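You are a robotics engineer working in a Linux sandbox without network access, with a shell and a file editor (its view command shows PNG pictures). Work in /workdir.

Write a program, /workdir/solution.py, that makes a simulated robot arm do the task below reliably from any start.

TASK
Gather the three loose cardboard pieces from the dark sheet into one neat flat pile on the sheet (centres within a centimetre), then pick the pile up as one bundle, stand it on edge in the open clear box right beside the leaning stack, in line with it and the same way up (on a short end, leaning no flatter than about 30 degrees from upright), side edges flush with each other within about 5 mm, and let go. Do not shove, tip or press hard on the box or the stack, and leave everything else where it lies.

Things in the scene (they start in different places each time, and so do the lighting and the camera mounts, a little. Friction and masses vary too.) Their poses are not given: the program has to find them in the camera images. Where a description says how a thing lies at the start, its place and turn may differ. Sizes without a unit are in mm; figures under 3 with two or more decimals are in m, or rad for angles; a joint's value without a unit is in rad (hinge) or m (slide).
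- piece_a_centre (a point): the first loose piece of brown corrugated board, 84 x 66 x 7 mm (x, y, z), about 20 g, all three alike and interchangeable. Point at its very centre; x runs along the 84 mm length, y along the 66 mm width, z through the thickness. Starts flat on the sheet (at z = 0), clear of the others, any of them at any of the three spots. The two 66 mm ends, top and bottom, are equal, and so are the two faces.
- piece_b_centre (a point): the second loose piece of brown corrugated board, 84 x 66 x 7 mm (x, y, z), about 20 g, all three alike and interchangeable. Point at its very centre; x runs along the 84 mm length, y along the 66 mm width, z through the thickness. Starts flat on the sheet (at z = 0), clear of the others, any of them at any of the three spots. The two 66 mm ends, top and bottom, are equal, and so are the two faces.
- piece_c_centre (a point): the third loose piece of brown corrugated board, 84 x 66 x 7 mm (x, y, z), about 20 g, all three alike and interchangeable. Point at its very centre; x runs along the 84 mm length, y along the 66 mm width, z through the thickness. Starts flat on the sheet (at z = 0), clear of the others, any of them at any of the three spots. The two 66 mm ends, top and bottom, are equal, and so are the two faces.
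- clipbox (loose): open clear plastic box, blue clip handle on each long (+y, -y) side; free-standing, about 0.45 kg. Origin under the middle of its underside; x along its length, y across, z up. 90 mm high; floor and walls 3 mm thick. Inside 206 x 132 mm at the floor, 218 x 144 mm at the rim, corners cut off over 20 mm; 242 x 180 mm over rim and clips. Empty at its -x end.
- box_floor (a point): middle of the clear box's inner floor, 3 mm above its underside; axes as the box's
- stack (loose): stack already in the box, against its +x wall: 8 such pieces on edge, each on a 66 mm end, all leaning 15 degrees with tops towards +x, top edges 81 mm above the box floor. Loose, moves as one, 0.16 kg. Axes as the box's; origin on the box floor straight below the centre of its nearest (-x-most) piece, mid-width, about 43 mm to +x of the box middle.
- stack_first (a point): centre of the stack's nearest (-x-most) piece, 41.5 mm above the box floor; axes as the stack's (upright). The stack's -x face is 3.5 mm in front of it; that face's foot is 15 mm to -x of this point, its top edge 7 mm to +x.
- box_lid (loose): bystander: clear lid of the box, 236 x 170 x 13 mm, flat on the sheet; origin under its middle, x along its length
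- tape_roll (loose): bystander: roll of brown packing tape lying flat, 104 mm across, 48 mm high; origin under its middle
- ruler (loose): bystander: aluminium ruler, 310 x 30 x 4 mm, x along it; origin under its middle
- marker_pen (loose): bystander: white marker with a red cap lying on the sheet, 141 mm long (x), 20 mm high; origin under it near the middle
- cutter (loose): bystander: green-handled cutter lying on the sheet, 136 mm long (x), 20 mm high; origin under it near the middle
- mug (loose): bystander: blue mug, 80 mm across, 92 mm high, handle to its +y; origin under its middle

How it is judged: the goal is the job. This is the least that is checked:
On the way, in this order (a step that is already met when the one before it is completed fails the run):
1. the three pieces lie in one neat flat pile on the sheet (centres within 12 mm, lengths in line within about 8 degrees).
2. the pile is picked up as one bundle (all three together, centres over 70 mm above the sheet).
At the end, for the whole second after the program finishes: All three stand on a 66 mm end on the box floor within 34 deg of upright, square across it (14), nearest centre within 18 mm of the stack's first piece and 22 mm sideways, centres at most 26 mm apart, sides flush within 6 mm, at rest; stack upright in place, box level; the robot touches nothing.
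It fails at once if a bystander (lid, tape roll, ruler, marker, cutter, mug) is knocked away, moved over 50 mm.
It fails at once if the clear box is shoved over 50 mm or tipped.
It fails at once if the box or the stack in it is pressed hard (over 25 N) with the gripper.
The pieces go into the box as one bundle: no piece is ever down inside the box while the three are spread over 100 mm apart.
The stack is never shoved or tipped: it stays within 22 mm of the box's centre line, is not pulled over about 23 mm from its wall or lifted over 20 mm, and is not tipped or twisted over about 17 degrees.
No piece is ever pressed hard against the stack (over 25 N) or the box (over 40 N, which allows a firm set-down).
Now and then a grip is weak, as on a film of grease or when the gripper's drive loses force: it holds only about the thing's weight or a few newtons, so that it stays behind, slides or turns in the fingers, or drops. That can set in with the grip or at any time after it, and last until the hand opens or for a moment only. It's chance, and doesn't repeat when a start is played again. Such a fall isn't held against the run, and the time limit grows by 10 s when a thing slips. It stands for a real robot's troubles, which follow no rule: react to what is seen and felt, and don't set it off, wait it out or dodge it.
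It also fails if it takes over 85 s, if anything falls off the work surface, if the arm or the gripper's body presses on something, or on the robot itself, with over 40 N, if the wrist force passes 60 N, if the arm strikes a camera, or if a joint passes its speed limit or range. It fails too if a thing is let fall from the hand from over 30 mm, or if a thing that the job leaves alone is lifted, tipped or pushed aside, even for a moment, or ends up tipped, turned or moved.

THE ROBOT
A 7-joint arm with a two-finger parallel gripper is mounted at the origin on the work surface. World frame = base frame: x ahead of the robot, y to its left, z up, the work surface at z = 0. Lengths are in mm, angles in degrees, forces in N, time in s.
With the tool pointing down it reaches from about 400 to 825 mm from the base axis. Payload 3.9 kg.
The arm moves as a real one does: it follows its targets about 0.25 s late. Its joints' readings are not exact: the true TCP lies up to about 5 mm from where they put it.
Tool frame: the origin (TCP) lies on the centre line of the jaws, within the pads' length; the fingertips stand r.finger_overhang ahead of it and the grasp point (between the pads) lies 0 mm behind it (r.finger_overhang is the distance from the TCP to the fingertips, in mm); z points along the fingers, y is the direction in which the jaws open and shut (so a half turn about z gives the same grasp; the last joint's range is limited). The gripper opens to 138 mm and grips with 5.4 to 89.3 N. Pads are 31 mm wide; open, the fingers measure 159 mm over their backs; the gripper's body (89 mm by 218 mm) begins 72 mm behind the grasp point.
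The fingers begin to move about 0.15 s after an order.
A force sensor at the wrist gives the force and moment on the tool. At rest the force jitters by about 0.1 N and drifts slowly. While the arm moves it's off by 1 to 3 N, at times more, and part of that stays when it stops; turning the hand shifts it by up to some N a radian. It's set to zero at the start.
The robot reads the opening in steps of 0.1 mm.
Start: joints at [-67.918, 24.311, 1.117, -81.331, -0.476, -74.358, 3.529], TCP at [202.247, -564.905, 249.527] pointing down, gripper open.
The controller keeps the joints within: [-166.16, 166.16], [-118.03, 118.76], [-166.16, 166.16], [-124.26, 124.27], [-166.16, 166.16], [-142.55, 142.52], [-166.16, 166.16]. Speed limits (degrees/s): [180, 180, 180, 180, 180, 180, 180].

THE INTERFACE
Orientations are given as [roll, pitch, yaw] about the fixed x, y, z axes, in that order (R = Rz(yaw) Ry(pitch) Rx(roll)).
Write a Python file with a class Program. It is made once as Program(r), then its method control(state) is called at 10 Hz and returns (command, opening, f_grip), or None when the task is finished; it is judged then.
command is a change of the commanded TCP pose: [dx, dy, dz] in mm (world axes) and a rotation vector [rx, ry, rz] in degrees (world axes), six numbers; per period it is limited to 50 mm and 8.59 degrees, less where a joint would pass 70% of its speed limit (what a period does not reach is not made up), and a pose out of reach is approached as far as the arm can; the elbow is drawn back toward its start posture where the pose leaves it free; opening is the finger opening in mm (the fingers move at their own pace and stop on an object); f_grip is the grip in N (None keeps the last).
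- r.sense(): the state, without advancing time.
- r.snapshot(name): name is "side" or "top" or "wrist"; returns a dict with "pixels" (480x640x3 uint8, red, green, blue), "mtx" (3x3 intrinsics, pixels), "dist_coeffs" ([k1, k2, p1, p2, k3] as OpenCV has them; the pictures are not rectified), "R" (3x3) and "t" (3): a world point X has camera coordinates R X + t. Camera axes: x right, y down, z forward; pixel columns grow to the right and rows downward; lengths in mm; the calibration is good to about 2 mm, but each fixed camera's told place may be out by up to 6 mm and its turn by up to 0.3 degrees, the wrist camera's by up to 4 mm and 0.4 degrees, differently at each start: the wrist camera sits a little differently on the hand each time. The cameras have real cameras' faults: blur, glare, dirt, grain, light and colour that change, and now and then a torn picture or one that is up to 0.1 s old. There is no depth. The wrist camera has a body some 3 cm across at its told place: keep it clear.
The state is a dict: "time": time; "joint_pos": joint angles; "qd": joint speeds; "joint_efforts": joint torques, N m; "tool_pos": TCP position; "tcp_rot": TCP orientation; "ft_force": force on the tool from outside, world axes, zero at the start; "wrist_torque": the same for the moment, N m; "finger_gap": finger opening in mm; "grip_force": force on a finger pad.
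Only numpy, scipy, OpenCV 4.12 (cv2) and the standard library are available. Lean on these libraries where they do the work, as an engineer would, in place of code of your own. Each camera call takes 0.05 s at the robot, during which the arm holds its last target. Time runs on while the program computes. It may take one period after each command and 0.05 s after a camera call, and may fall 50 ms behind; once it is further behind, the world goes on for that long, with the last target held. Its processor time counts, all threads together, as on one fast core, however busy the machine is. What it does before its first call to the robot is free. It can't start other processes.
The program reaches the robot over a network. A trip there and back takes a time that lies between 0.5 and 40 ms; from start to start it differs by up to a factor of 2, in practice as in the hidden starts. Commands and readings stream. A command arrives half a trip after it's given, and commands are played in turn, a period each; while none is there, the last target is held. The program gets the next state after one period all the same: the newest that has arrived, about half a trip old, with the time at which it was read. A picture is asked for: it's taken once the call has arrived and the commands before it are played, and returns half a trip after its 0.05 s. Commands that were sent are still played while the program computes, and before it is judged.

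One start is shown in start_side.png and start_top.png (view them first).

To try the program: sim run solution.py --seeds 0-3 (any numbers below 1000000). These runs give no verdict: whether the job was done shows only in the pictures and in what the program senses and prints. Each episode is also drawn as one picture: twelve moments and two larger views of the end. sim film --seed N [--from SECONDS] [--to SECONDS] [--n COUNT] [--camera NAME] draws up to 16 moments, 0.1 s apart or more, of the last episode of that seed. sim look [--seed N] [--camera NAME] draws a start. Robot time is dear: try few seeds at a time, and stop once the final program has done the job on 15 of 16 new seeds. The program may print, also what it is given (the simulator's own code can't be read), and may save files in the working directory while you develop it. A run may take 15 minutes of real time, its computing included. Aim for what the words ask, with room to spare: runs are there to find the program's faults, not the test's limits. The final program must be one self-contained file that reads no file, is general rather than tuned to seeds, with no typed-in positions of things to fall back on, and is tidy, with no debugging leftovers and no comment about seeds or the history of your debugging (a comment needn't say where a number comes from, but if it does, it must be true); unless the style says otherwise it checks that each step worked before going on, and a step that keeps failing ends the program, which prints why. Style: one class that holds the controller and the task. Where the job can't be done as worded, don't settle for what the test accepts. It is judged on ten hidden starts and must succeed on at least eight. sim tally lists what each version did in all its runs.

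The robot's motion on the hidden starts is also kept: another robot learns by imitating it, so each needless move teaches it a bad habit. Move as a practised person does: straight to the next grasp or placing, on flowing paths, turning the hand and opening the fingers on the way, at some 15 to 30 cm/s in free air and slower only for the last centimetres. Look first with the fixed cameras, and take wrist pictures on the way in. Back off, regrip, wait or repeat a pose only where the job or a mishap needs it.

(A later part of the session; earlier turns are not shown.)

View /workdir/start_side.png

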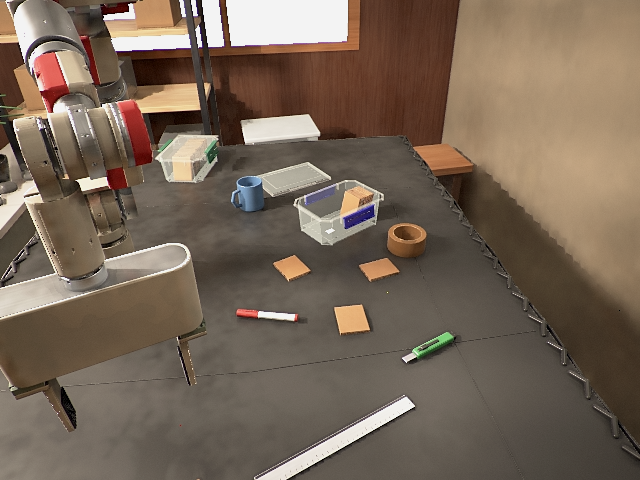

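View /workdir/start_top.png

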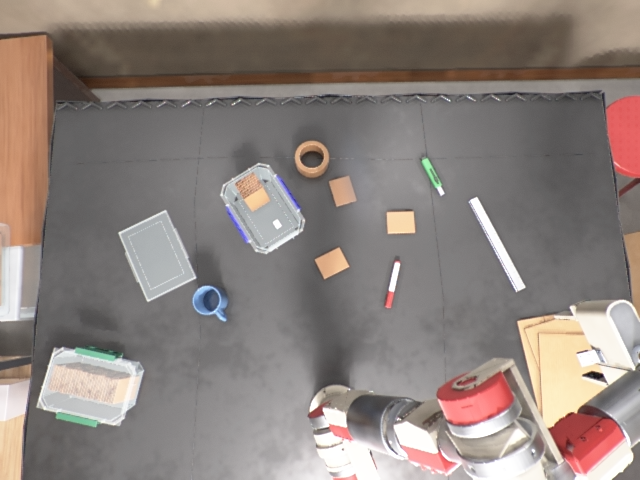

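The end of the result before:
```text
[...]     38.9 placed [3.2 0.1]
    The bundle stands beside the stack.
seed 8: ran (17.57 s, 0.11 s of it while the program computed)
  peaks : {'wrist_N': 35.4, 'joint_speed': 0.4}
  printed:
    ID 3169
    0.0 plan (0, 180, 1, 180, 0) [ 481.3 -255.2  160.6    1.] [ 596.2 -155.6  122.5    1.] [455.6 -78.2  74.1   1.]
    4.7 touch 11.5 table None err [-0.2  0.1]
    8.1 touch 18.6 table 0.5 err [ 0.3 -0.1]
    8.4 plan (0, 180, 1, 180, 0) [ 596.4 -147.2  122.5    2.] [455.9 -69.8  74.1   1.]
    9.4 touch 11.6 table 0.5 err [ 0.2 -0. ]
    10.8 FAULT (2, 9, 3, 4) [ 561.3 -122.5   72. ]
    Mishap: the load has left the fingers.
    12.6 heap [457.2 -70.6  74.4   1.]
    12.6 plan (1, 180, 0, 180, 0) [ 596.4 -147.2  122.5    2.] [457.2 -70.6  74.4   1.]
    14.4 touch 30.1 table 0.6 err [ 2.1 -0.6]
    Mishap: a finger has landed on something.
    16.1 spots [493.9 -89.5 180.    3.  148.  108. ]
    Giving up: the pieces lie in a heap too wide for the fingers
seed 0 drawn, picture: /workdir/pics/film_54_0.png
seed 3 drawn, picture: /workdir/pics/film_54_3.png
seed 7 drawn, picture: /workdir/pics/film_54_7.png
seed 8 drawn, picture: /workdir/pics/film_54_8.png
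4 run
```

```bash
cd /workdir; python3 -c "
from dev.u import *
ims=[]
for i in (1861,9488,5617,3169):
    L,P=pickle.load(open(f'data/r{i}.pkl','rb'))
    c=[c for c in P if c['by']=='find_spots'][0]
    ims.append(rect(c,7,350,650,-220,230,.75))
sheet(ims,2,'m.png')"; python3 -m dev.show 1861 10 99 m2.png; python3 -m dev.show 3169 10 99 m3.png; python3 -m dev.grip 1861; python3 -m dev.tr 1861 9.5 11 | cut -c1-110
```

View /workdir/m.png

View /workdir/m2.png

View /workdir/m3.png

```text
data/r1861.pkl grip min 0.0 at 15.5 gap 65.47200000000001 69.812
9.53 [ 619.9 -111.6    7.6  -26.3    0. ] [ 1.3 -0.2  4.3] [-180.    -0.1  -26.3] [-1.7 -0.6 -0.3] 92 92.0 0.0
9.63 [ 619.9 -111.6   12.7  -26.3    0. ] [ 1.4 -0.1 -1. ] [180.   -0.1 -26.3] [-1.8 -0.5  4.1] 50 92.0 1.7 [ 
9.73 [ 619.9 -111.6   12.7  -26.3    0. ] [ 1.4 -0.1 -1.1] [180.   -0.1 -26.3] [-2.1 -0.1  9.5] 50 92.0 4.9 [ 
9.83 [ 619.9 -111.6   12.7  -26.3    0. ] [ 1.2 -0.5 -1.1] [180.   -0.1 -26.4] [-2.3 -1.4  8.6] 50 87.7 4.0 [ 
9.93 [ 619.9 -111.6   12.7  -26.3    0. ] [ 0.8 -1.4 -1.1] [180.   -0.1 -26.5] [-3.4 -3.   9.5] 50 65.8 28.0 [
10.03 [ 619.9 -111.6   12.7  -26.3    0. ] [ 0.8 -1.4 -1.1] [180.   -0.1 -26.5] [-1.9 -0.7  8.6] 50 65.8 28.3 
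10.13 [ 619.9 -111.6   21.3  -26.3    0. ] [ 0.8 -1.4 -9.7] [180.   -0.1 -26.4] [-1.7 -0.6  8.3] 50 65.8 29.1 
10.23 [ 619.9 -111.6   42.2  -26.3    0. ] [  0.8  -1.4 -30.6] [180.   -0.1 -26.4] [-1.9 -0.7  8.3] 50 66.0 5.
10.33 [ 616.3 -110.4   63.   -26.6    0. ] [  4.   -2.5 -51.4] [180.   -0.  -26.4] [-0.7 -0.9  5.4] 50 66.0 3.
10.43 [ 605.9 -107.    71.7  -27.4    0. ] [  9.3  -4.5 -56.4] [179.8   0.8 -26.4] [-2.1 -0.1 -2.9] 50 66.0 0.
10.53 [ 605.9 -107.    76.1  -27.4    0. ] [  8.9  -4.5 -44.1] [179.8   0.8 -26.5] [-1.6 -0.6  0.3] 138 57.9 0
10.63 [ 605.9 -107.    86.7  -27.4    0. ] [ 10.5  -5.  -36.2] [-180.    -0.1  -26.8] [-0.1 -1.8  0.3] 138 51.
10.73 [ 606.6 -107.2   97.3  -27.3    0. ] [  5.   -3.7 -32.4] [180.    0.  -27.2] [-3.1 -1.   0.1] 138 54.7 0
10.83 [ 608.5 -107.9  101.7  -27.2    0. ] [  3.9  -1.5 -26.9] [-179.8   -0.5  -27.3] [-1.9 -0.7 -0. ] 138 77.
10.93 [ 611.3 -108.8  101.7  -27.     0. ] [ -3.6   1.4 -18.9] [-180.    -0.1  -27.3] [-1.9 -0.9 -0.4] 138 104
```

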